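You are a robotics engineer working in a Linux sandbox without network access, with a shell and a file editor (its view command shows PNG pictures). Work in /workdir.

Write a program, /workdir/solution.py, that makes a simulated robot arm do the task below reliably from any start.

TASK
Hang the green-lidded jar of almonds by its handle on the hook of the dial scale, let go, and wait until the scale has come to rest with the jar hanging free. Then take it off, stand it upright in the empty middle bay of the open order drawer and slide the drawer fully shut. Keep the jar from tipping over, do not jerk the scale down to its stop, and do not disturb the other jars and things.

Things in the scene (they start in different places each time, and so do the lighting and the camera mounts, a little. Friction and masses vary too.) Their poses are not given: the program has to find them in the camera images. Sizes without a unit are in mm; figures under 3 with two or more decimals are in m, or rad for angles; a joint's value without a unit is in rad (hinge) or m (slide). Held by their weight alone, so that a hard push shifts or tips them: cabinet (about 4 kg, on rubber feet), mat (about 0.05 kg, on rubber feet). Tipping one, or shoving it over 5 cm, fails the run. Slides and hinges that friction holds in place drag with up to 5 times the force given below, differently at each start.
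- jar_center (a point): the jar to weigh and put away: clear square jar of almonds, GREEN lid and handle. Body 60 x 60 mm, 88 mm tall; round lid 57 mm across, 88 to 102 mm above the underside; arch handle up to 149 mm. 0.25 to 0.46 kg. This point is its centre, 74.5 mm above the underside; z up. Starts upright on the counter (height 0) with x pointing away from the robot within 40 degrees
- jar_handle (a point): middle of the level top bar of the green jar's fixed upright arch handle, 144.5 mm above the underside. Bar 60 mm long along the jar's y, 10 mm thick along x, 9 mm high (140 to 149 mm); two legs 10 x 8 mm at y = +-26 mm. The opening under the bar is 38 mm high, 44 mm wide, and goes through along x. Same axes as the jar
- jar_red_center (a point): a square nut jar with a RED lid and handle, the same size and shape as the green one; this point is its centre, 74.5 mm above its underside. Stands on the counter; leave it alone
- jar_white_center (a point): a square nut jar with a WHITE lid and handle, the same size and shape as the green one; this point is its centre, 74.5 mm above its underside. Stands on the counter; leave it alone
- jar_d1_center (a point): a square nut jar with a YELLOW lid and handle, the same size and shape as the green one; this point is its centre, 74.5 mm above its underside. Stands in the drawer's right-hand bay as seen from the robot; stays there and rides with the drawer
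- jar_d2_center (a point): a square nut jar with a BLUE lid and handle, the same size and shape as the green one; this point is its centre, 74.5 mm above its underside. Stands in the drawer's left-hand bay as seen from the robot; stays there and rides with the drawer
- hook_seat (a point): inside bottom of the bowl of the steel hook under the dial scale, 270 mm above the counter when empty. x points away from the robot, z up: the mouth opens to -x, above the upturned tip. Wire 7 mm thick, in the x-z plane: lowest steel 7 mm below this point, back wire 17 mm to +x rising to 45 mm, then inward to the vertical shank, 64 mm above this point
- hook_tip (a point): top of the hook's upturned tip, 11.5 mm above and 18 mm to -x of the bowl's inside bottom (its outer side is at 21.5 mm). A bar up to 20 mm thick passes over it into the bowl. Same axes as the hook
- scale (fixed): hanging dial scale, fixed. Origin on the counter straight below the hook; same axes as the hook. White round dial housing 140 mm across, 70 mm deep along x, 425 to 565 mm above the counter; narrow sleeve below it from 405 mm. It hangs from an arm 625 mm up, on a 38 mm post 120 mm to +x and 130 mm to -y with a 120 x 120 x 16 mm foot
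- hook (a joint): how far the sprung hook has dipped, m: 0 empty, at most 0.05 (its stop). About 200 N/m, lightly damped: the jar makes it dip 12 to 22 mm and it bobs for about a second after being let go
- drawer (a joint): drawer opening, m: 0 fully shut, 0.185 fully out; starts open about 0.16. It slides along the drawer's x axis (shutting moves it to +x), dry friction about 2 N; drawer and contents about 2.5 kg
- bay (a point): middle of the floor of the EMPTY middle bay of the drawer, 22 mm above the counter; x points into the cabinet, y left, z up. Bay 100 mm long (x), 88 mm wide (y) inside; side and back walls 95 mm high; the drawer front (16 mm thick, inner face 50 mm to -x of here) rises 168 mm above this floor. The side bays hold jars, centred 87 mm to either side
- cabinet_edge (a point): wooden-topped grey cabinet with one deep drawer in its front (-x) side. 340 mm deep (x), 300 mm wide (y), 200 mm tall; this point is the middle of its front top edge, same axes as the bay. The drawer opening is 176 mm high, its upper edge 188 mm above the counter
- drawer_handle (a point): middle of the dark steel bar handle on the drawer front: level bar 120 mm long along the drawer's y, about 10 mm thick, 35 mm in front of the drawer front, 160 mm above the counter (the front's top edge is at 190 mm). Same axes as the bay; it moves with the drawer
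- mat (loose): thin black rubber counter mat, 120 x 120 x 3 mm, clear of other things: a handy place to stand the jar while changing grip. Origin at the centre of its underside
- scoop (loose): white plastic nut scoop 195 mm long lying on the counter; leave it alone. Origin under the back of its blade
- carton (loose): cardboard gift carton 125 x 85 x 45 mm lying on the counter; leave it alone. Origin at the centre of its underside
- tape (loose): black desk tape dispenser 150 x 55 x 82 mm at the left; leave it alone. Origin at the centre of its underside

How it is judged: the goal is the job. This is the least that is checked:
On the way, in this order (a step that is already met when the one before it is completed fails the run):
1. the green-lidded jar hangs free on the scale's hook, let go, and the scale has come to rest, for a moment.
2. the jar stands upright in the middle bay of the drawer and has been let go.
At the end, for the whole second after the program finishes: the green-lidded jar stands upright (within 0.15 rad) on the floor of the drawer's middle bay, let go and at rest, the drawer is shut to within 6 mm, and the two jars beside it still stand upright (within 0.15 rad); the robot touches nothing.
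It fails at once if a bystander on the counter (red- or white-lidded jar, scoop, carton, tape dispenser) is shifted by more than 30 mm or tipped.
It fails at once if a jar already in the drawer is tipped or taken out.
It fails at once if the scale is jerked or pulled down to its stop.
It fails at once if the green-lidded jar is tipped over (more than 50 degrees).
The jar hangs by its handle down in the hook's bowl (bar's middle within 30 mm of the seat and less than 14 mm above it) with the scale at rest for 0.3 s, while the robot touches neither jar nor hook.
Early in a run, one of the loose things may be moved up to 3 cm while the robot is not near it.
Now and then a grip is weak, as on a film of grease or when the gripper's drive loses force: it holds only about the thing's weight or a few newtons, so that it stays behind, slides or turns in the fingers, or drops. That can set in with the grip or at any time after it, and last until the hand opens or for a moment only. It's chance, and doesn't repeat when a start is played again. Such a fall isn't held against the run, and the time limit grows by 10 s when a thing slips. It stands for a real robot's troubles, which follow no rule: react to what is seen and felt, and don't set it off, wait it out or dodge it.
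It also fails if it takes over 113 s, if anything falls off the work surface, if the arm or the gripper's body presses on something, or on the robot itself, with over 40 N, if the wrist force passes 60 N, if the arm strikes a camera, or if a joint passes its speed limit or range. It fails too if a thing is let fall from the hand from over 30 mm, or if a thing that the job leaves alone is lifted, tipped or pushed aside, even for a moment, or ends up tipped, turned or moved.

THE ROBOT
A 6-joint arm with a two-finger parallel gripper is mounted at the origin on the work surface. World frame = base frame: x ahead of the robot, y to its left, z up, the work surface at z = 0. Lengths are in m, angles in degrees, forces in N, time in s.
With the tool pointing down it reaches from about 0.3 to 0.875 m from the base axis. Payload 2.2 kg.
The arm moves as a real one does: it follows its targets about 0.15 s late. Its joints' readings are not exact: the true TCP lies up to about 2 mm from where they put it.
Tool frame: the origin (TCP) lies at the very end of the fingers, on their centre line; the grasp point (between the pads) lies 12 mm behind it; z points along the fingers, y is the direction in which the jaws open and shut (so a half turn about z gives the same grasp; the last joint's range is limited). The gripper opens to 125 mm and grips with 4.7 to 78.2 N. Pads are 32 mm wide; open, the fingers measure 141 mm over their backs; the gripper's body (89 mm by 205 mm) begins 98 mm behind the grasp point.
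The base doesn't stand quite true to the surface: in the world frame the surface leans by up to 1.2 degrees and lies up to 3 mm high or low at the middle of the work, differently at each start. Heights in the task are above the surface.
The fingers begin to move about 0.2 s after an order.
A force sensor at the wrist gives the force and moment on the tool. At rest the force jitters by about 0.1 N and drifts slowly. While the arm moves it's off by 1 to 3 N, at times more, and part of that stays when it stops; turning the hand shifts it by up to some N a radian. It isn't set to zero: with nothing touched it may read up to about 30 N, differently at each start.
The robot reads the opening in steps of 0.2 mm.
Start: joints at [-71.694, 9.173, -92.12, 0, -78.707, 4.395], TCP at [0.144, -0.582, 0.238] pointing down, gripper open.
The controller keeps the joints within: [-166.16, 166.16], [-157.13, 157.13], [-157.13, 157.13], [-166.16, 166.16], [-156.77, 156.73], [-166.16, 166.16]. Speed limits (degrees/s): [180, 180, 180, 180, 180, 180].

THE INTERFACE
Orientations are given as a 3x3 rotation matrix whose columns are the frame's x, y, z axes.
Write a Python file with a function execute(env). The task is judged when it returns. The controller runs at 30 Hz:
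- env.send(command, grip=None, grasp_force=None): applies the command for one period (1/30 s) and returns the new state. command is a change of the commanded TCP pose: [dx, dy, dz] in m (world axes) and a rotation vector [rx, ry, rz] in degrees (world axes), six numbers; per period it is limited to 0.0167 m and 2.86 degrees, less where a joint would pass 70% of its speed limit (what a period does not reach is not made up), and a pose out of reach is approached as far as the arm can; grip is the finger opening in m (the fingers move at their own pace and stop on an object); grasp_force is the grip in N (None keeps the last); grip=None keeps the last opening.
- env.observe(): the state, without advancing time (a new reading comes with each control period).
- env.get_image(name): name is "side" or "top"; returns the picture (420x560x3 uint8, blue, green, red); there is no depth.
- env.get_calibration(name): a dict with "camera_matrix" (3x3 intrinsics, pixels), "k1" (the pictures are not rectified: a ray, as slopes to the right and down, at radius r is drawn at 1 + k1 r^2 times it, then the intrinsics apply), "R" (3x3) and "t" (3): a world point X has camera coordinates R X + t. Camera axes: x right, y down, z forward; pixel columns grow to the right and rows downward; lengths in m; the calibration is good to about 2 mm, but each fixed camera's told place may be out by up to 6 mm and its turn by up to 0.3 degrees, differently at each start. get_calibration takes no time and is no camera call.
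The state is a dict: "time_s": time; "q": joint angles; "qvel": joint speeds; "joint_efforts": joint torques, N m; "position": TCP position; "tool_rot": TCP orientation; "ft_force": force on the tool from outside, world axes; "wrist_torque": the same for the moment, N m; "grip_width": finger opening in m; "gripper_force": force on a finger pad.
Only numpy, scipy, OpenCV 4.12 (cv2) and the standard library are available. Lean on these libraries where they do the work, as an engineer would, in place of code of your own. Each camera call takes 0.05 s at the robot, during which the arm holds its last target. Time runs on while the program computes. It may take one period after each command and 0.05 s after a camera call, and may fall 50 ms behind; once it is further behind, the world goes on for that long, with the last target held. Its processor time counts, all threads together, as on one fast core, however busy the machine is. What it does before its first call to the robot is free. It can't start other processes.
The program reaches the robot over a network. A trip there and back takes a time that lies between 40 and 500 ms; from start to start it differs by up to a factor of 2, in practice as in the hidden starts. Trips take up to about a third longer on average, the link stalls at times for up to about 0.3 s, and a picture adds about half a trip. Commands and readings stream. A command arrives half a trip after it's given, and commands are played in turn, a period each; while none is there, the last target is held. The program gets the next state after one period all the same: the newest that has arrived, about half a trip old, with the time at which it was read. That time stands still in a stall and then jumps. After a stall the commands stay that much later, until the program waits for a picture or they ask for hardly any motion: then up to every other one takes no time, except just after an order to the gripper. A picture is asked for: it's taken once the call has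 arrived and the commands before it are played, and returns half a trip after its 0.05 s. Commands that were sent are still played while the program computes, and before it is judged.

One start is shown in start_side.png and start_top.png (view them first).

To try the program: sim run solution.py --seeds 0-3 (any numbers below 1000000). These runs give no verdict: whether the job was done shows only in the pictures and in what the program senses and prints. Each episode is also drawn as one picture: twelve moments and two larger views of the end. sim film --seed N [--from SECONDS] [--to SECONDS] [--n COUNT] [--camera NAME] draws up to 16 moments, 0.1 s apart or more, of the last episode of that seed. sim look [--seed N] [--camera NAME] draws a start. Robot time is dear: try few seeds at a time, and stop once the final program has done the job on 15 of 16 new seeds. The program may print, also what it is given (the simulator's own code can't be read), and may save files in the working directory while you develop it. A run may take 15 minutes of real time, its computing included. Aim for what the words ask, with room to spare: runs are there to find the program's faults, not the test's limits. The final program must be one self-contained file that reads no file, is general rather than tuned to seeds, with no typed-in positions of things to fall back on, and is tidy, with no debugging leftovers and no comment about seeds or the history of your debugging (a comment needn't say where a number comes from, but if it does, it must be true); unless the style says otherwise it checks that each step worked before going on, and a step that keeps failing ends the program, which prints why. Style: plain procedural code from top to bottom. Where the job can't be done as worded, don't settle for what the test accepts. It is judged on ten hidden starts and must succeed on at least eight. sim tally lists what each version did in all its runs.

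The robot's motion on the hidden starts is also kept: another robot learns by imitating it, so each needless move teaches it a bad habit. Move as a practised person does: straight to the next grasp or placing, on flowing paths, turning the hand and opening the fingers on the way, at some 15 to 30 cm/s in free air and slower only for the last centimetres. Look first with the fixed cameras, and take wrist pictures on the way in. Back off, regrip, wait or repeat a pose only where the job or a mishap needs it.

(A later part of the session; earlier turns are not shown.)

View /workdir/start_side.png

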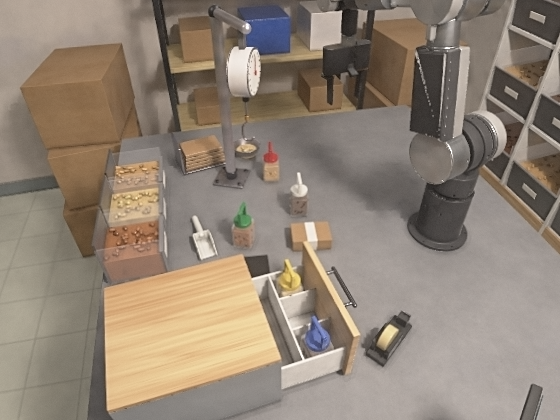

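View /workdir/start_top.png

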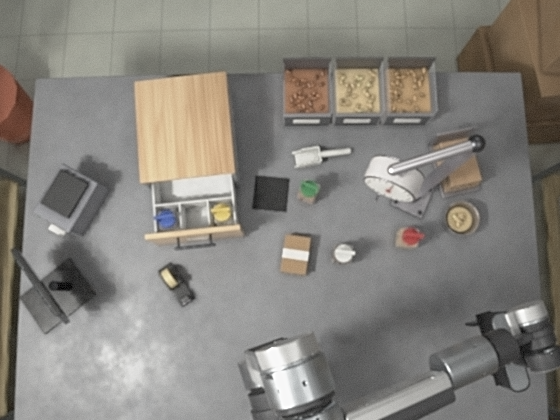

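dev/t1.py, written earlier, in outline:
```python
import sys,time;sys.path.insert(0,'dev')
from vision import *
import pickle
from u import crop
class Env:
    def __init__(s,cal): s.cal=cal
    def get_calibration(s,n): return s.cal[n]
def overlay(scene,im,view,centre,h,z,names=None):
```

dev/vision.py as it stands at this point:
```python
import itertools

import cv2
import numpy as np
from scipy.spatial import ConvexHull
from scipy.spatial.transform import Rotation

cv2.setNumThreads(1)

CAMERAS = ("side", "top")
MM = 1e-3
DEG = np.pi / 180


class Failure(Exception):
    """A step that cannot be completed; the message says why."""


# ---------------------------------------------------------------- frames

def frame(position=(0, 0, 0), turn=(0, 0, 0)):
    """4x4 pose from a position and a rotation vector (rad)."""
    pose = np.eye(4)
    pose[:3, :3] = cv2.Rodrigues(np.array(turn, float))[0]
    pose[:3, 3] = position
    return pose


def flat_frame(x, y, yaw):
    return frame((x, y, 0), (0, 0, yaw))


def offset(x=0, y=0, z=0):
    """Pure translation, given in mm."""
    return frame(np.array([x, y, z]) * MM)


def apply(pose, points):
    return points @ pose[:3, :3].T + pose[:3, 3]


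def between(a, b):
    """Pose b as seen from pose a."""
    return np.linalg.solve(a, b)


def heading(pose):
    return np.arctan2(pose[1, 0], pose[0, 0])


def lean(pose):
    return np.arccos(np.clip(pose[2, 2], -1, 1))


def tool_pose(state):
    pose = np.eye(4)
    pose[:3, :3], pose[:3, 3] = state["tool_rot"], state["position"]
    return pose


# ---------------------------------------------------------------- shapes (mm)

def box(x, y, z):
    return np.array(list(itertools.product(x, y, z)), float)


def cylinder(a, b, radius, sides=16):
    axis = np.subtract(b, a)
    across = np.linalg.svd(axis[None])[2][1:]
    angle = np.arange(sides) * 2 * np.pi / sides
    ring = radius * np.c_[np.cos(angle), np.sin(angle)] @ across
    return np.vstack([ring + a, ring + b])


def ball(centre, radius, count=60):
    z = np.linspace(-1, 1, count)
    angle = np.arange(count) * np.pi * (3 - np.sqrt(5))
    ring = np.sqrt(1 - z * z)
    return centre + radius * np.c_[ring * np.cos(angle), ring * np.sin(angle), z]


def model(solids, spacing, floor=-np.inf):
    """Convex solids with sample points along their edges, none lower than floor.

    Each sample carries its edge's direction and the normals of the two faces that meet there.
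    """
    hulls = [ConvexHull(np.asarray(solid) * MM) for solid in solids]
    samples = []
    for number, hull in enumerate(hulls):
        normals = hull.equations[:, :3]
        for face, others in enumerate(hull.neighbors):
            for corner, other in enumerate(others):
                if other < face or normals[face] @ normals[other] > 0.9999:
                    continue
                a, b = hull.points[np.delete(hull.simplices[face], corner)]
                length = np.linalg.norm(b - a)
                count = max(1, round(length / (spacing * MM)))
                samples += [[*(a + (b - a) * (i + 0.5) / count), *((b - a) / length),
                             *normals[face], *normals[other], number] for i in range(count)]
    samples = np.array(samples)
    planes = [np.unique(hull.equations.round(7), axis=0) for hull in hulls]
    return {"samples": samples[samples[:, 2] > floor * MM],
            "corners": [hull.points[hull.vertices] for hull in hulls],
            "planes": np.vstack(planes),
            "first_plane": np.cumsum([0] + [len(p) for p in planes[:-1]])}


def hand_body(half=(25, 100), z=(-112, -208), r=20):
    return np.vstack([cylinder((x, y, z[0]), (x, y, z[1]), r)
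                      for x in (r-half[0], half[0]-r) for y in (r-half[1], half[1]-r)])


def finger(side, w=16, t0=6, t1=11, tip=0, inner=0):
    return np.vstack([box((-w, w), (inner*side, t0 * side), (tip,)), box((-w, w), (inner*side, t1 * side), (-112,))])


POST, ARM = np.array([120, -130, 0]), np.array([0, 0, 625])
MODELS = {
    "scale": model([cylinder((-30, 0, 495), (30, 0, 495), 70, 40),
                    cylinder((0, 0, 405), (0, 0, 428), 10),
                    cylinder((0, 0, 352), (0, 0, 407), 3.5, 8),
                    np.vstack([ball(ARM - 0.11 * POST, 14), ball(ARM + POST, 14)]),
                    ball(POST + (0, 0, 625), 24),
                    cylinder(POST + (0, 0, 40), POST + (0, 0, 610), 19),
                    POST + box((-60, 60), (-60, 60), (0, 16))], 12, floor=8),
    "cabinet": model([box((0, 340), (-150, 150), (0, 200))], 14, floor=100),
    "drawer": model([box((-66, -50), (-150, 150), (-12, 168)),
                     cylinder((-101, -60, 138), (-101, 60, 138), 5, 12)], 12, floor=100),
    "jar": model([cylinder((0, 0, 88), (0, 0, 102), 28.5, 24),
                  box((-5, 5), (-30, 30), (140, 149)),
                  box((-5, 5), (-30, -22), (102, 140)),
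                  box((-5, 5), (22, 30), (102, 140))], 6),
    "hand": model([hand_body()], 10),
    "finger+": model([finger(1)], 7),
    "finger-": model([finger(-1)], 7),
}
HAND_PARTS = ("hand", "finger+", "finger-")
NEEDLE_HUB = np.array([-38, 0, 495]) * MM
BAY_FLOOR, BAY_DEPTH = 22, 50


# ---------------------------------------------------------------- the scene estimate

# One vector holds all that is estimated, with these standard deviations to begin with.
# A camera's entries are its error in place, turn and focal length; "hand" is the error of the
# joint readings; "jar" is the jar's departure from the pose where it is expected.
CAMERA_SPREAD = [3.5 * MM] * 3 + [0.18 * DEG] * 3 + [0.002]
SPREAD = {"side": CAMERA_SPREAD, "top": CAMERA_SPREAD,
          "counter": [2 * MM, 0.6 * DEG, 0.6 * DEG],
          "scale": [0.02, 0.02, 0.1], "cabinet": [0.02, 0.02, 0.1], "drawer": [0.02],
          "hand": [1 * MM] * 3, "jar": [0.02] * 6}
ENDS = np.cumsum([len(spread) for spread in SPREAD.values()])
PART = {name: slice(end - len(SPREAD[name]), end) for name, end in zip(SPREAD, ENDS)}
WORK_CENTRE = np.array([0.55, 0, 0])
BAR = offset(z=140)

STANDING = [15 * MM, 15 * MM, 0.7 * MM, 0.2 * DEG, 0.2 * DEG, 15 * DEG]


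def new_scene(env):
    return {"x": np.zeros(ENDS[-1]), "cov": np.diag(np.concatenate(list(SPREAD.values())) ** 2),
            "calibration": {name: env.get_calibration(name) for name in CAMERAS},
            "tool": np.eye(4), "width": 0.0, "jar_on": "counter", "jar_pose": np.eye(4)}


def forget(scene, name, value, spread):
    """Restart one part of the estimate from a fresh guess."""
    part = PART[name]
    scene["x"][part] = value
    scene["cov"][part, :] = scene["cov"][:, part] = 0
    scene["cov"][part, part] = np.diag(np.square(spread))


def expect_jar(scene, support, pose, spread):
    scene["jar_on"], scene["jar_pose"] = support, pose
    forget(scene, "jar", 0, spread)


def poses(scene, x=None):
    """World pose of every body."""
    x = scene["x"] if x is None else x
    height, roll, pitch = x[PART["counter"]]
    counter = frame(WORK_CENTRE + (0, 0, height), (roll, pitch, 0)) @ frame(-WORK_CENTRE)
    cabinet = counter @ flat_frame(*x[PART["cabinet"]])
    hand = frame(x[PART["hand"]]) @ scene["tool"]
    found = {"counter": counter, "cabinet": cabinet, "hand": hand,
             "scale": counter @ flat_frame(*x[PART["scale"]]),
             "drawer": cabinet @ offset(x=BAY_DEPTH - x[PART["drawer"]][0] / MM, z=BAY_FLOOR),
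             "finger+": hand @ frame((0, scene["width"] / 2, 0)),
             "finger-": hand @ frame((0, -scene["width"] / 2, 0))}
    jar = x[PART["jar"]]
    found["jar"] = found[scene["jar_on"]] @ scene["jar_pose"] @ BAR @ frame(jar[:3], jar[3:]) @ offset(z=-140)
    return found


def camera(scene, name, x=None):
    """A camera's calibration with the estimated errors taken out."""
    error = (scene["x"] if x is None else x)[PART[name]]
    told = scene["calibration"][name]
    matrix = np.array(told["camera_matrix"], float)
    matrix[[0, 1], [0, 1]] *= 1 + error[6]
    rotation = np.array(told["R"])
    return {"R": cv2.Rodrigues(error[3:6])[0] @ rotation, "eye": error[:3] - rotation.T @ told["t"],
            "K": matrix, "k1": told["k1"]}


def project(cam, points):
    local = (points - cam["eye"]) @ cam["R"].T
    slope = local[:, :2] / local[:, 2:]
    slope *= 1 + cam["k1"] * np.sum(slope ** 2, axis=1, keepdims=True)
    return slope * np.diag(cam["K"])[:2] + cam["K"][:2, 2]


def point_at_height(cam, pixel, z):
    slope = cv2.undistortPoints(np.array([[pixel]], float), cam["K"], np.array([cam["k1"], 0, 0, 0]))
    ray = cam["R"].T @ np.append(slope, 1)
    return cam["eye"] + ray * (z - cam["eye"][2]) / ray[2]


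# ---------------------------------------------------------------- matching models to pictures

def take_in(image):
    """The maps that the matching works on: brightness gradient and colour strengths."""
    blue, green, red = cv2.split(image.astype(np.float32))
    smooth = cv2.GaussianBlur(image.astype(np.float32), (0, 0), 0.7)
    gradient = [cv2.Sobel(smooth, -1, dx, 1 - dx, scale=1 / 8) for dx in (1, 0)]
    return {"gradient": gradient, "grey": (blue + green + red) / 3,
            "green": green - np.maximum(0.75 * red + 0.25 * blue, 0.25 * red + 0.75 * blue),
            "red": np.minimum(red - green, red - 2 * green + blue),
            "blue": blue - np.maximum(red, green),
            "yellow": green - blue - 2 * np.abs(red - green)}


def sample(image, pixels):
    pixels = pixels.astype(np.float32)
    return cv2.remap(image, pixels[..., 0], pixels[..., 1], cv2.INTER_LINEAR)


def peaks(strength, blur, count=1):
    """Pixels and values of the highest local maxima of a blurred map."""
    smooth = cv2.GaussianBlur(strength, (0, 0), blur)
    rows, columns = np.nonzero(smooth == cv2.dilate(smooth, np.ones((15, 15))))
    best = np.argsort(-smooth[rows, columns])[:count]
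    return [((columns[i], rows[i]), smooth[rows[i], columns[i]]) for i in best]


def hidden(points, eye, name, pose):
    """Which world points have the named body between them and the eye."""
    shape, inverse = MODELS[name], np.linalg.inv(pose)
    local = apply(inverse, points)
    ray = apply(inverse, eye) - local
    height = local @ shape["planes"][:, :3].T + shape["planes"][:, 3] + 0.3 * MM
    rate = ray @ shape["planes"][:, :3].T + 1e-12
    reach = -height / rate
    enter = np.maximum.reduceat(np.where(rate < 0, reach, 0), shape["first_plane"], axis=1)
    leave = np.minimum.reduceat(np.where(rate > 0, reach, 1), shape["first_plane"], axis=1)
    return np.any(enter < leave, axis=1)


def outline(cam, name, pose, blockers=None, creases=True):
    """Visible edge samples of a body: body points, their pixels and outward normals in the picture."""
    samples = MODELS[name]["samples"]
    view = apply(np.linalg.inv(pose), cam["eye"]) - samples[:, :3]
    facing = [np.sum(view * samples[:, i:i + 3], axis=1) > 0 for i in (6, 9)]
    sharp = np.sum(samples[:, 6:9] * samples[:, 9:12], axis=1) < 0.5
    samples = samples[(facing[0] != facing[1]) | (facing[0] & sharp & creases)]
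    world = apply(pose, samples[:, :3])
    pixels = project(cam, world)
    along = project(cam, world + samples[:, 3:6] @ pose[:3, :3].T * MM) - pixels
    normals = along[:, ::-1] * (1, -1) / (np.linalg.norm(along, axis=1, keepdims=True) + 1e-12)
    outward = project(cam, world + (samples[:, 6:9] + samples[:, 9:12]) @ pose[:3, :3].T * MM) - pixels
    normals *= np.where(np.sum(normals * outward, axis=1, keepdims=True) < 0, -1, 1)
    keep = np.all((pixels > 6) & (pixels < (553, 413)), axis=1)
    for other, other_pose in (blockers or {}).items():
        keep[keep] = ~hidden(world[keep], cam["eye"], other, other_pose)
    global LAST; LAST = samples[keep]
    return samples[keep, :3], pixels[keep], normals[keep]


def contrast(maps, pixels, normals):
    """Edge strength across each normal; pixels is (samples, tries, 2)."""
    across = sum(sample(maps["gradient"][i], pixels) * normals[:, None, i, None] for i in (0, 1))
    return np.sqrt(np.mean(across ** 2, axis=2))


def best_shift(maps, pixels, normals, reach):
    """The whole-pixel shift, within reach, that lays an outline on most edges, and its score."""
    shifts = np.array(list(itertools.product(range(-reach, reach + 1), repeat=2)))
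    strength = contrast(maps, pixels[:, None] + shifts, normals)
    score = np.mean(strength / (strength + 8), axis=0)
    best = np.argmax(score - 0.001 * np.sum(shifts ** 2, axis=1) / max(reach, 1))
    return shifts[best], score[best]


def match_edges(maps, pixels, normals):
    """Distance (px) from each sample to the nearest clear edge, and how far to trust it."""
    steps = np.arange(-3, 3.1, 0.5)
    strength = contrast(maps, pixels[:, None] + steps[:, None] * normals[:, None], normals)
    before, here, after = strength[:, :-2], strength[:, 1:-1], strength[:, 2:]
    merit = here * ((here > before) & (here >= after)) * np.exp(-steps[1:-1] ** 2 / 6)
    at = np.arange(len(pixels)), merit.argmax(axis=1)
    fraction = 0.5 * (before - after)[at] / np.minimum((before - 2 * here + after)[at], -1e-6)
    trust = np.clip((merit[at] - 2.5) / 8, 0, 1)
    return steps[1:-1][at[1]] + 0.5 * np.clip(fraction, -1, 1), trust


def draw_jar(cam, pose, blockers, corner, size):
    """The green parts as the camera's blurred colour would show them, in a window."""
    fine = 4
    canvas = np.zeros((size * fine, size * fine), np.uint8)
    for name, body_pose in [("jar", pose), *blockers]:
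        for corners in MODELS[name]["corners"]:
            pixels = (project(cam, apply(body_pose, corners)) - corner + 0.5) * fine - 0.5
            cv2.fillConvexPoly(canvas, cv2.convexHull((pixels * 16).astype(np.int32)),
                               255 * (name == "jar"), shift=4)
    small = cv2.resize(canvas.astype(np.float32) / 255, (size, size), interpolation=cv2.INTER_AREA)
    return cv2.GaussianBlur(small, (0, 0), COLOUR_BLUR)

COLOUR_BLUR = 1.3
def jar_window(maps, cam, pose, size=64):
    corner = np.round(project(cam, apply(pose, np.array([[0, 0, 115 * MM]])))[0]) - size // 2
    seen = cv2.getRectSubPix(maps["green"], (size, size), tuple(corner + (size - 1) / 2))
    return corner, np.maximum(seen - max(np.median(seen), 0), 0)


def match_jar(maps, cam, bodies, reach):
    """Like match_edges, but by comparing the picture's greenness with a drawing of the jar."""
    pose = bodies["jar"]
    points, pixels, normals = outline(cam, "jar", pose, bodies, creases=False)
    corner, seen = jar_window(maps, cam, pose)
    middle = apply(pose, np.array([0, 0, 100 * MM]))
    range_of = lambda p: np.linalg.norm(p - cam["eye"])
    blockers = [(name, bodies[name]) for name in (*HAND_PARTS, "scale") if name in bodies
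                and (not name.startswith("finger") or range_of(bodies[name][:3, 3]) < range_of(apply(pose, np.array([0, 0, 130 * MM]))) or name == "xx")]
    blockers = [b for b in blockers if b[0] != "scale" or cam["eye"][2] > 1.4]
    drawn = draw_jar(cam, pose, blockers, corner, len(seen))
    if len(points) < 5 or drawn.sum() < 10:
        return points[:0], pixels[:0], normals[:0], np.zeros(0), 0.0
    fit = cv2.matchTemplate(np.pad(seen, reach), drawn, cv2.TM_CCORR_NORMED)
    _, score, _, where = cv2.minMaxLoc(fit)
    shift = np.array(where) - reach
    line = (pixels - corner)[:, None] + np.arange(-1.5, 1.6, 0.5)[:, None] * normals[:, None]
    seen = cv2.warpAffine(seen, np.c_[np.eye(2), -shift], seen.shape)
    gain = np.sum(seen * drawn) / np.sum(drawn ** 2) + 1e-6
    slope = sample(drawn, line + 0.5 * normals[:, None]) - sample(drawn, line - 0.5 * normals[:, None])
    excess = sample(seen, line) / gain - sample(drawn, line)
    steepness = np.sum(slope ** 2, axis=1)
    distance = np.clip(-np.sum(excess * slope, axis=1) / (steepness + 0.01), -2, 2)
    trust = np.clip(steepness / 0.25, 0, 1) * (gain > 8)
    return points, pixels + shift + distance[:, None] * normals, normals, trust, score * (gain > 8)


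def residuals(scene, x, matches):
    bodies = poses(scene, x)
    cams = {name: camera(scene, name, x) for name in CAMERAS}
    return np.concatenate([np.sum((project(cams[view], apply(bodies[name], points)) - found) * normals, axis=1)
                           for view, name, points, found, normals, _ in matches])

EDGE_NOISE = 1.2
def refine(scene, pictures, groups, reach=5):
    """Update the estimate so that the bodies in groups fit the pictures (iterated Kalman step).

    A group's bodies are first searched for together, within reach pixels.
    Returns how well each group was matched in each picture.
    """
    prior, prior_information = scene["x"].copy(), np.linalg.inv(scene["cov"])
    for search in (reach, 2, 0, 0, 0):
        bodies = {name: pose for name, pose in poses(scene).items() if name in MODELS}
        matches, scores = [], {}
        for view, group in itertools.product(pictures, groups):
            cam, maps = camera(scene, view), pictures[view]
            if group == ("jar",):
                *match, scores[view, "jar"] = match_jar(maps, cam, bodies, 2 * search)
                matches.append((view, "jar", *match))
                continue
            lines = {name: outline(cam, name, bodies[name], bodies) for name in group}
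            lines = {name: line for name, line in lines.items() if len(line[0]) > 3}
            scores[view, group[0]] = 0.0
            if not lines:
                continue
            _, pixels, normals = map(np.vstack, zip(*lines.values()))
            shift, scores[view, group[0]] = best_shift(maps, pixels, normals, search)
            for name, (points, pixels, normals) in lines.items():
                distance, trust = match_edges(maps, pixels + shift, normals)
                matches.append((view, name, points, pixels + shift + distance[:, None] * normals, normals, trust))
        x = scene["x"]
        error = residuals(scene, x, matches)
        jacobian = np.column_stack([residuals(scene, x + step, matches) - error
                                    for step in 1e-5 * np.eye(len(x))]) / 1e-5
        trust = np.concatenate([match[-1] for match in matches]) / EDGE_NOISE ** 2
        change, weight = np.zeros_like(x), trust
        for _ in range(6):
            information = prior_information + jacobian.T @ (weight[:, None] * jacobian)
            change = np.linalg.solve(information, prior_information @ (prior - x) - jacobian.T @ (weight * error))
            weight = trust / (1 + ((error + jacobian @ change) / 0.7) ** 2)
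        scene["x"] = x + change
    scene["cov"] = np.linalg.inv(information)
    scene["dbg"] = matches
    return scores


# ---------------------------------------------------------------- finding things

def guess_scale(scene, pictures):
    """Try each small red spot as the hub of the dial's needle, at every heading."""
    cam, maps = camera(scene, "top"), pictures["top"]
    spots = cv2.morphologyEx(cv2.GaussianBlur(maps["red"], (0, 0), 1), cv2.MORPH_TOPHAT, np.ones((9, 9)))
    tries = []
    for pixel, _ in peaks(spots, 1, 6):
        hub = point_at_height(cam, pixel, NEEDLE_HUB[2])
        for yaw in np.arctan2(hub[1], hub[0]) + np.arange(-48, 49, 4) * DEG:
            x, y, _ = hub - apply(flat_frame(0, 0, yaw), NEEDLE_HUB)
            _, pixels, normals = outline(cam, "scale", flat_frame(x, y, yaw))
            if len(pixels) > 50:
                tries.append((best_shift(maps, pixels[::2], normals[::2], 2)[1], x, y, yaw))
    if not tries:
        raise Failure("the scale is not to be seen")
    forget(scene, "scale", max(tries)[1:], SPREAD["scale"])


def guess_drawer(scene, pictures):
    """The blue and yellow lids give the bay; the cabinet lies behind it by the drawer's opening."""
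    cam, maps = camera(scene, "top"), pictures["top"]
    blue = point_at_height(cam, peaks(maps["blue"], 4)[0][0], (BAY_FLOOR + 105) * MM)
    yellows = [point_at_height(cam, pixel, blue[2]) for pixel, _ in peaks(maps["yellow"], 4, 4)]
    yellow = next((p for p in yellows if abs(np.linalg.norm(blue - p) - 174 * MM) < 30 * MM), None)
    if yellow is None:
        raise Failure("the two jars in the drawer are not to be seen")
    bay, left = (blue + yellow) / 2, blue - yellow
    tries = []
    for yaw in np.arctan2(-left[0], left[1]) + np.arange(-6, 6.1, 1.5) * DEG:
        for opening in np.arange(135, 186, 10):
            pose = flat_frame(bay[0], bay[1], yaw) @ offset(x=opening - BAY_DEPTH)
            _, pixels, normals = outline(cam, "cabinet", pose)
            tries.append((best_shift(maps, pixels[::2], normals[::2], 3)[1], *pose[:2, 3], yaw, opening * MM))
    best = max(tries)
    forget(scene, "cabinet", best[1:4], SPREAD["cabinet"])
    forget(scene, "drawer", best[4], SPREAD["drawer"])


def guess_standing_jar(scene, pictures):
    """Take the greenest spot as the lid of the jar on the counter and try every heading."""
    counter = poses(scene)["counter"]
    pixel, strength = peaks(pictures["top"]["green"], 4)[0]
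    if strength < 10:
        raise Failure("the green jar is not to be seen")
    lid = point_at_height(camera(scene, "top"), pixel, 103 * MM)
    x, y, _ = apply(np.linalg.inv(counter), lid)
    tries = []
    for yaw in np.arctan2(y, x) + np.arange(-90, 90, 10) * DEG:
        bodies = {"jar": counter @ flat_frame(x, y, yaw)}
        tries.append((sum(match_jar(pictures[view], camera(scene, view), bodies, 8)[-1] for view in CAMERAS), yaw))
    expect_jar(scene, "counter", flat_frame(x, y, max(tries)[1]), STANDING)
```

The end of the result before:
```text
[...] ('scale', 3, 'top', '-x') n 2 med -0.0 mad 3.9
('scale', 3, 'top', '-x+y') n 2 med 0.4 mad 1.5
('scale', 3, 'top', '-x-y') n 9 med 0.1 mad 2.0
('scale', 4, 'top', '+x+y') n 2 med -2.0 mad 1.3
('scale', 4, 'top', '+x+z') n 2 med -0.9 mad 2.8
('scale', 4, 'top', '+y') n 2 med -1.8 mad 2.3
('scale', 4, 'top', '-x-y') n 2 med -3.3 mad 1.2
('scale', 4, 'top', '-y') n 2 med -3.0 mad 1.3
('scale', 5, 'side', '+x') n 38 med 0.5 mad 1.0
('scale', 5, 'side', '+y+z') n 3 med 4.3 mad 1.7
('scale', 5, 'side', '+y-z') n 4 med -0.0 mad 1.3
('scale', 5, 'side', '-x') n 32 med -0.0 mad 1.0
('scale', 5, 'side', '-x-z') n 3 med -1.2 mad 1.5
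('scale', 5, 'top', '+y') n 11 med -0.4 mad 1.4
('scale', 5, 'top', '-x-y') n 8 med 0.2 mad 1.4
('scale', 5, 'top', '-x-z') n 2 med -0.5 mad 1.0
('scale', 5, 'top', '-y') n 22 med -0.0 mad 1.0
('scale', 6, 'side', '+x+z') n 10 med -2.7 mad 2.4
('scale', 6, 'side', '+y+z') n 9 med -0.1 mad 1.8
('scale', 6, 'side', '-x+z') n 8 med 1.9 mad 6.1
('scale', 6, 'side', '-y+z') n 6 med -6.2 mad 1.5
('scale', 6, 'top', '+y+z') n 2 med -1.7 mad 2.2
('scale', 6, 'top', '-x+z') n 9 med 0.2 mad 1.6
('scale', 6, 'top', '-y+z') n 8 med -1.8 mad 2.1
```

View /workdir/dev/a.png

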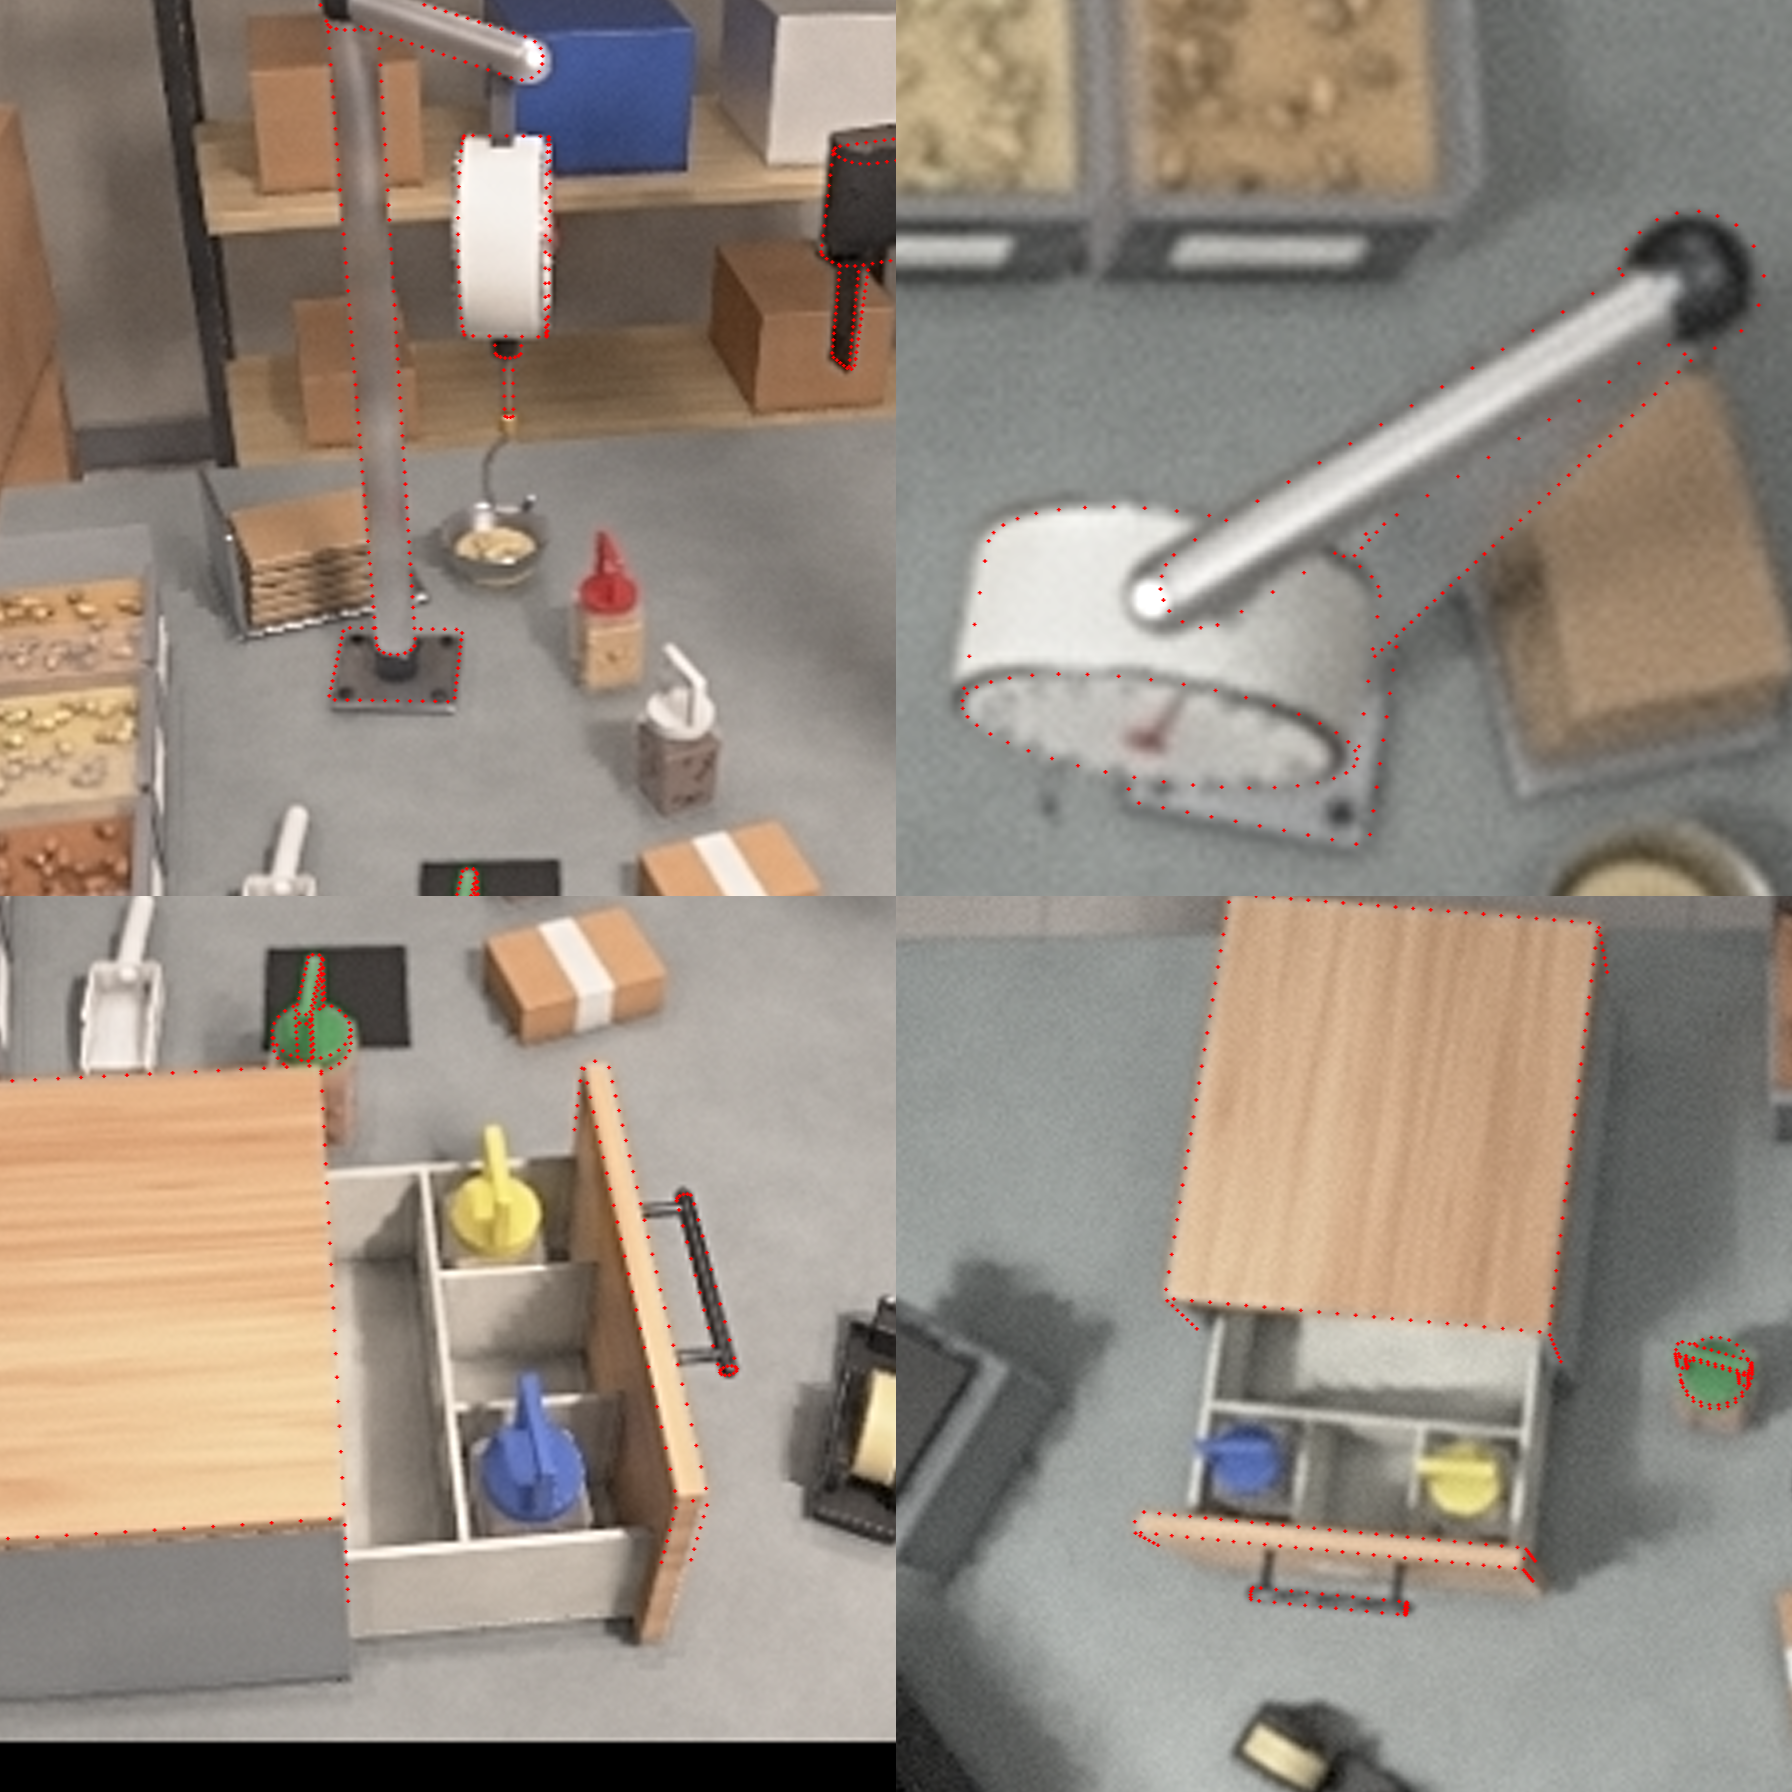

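```bash
cd /workdir; python3 - <<'E'
s=open('dev/vision.py').read()
s=s.replace('ball(ARM - 0.11 * POST, 14), ball(ARM + POST, 14)','ball(ARM - 0.13 * POST, 14), ball(ARM + POST, 14)')
s=s.replace('ball(POST + (0, 0, 625), 24)','ball(POST + ARM, 22)')
s=s.replace('cylinder((0, 0, 88), (0, 0, 102), 28.5, 24)','cylinder((0, 0, 91), (0, 0, 102), 28.5, 24)')
s=s.replace('(0, 200))], 14, floor=100','(0, 200))], 14, floor=195').replace('5, 12)], 12, floor=100','5, 12)], 12, floor=130').replace('(-101, -60, 138), (-101, 60, 138)','(-101, -63, 138), (-101, 63, 138)')
open('dev/vision.py','w').write(s)
E
cat > dev/t2.py <<'E'
import sys;sys.path.insert(0,'dev')
from t1 import *
import vision,u
H=np.array([[-18,0,278],[-12,0,270],[0,0,266.5],[12,0,271],[17,0,283],[17,0,315],[0,0,334],[0,0,345]])*MM
T=[];U=[];W=[];SC=[]
for k in range(16):
    sc,im,r,t,x0=start(k);B=poses(sc);SC.append(sc)
    for v,L,c,h,z in(('side',T,[0,0,.34],28,8),('top',U,[0,0,.44],44,5),('side',W,[.12,-.13,.02],27,8)):
        cam=camera(sc,v);c=apply(B['scale'],np.array(c));a=overlay(sc,im[v],v,c,h,z,['scale']);_,M=crop(im[v],project(cam,c[None])[0],h,z)
        for p in project(cam,apply(B['scale'],H)): cv2.circle(a,tuple((M@[*p,1]).round().astype(int)),2,(255,0,0),-1)
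        L.append(a[:,112:336] if L is T else a)
g=lambda L,n:np.vstack([np.hstack(L[i:i+n]) for i in range(0,len(L),n)])
cv2.imwrite('dev/a.png',g(T,8));cv2.imwrite('dev/b.png',g(U,4));cv2.imwrite('dev/c.png',g(W[:8],4))
print(np.mean([s['x'][:17]/np.concatenate(list(SPREAD.values()))[:17] for s in SC],0))
E
export OMP_NUM_THREADS=1 OPENBLAS_NUM_THREADS=1; python3 dev/t2.py
```

View /workdir/dev/a.png

View /workdir/dev/b.png

View /workdir/dev/c.png

```text
[-0.1 -0.1  0.3  0.1  0.  -0.3 -0.   0.1  0.2  0.3  0.1 -0.3  0.2 -0.3 -0.4  0.4  0.2]
```

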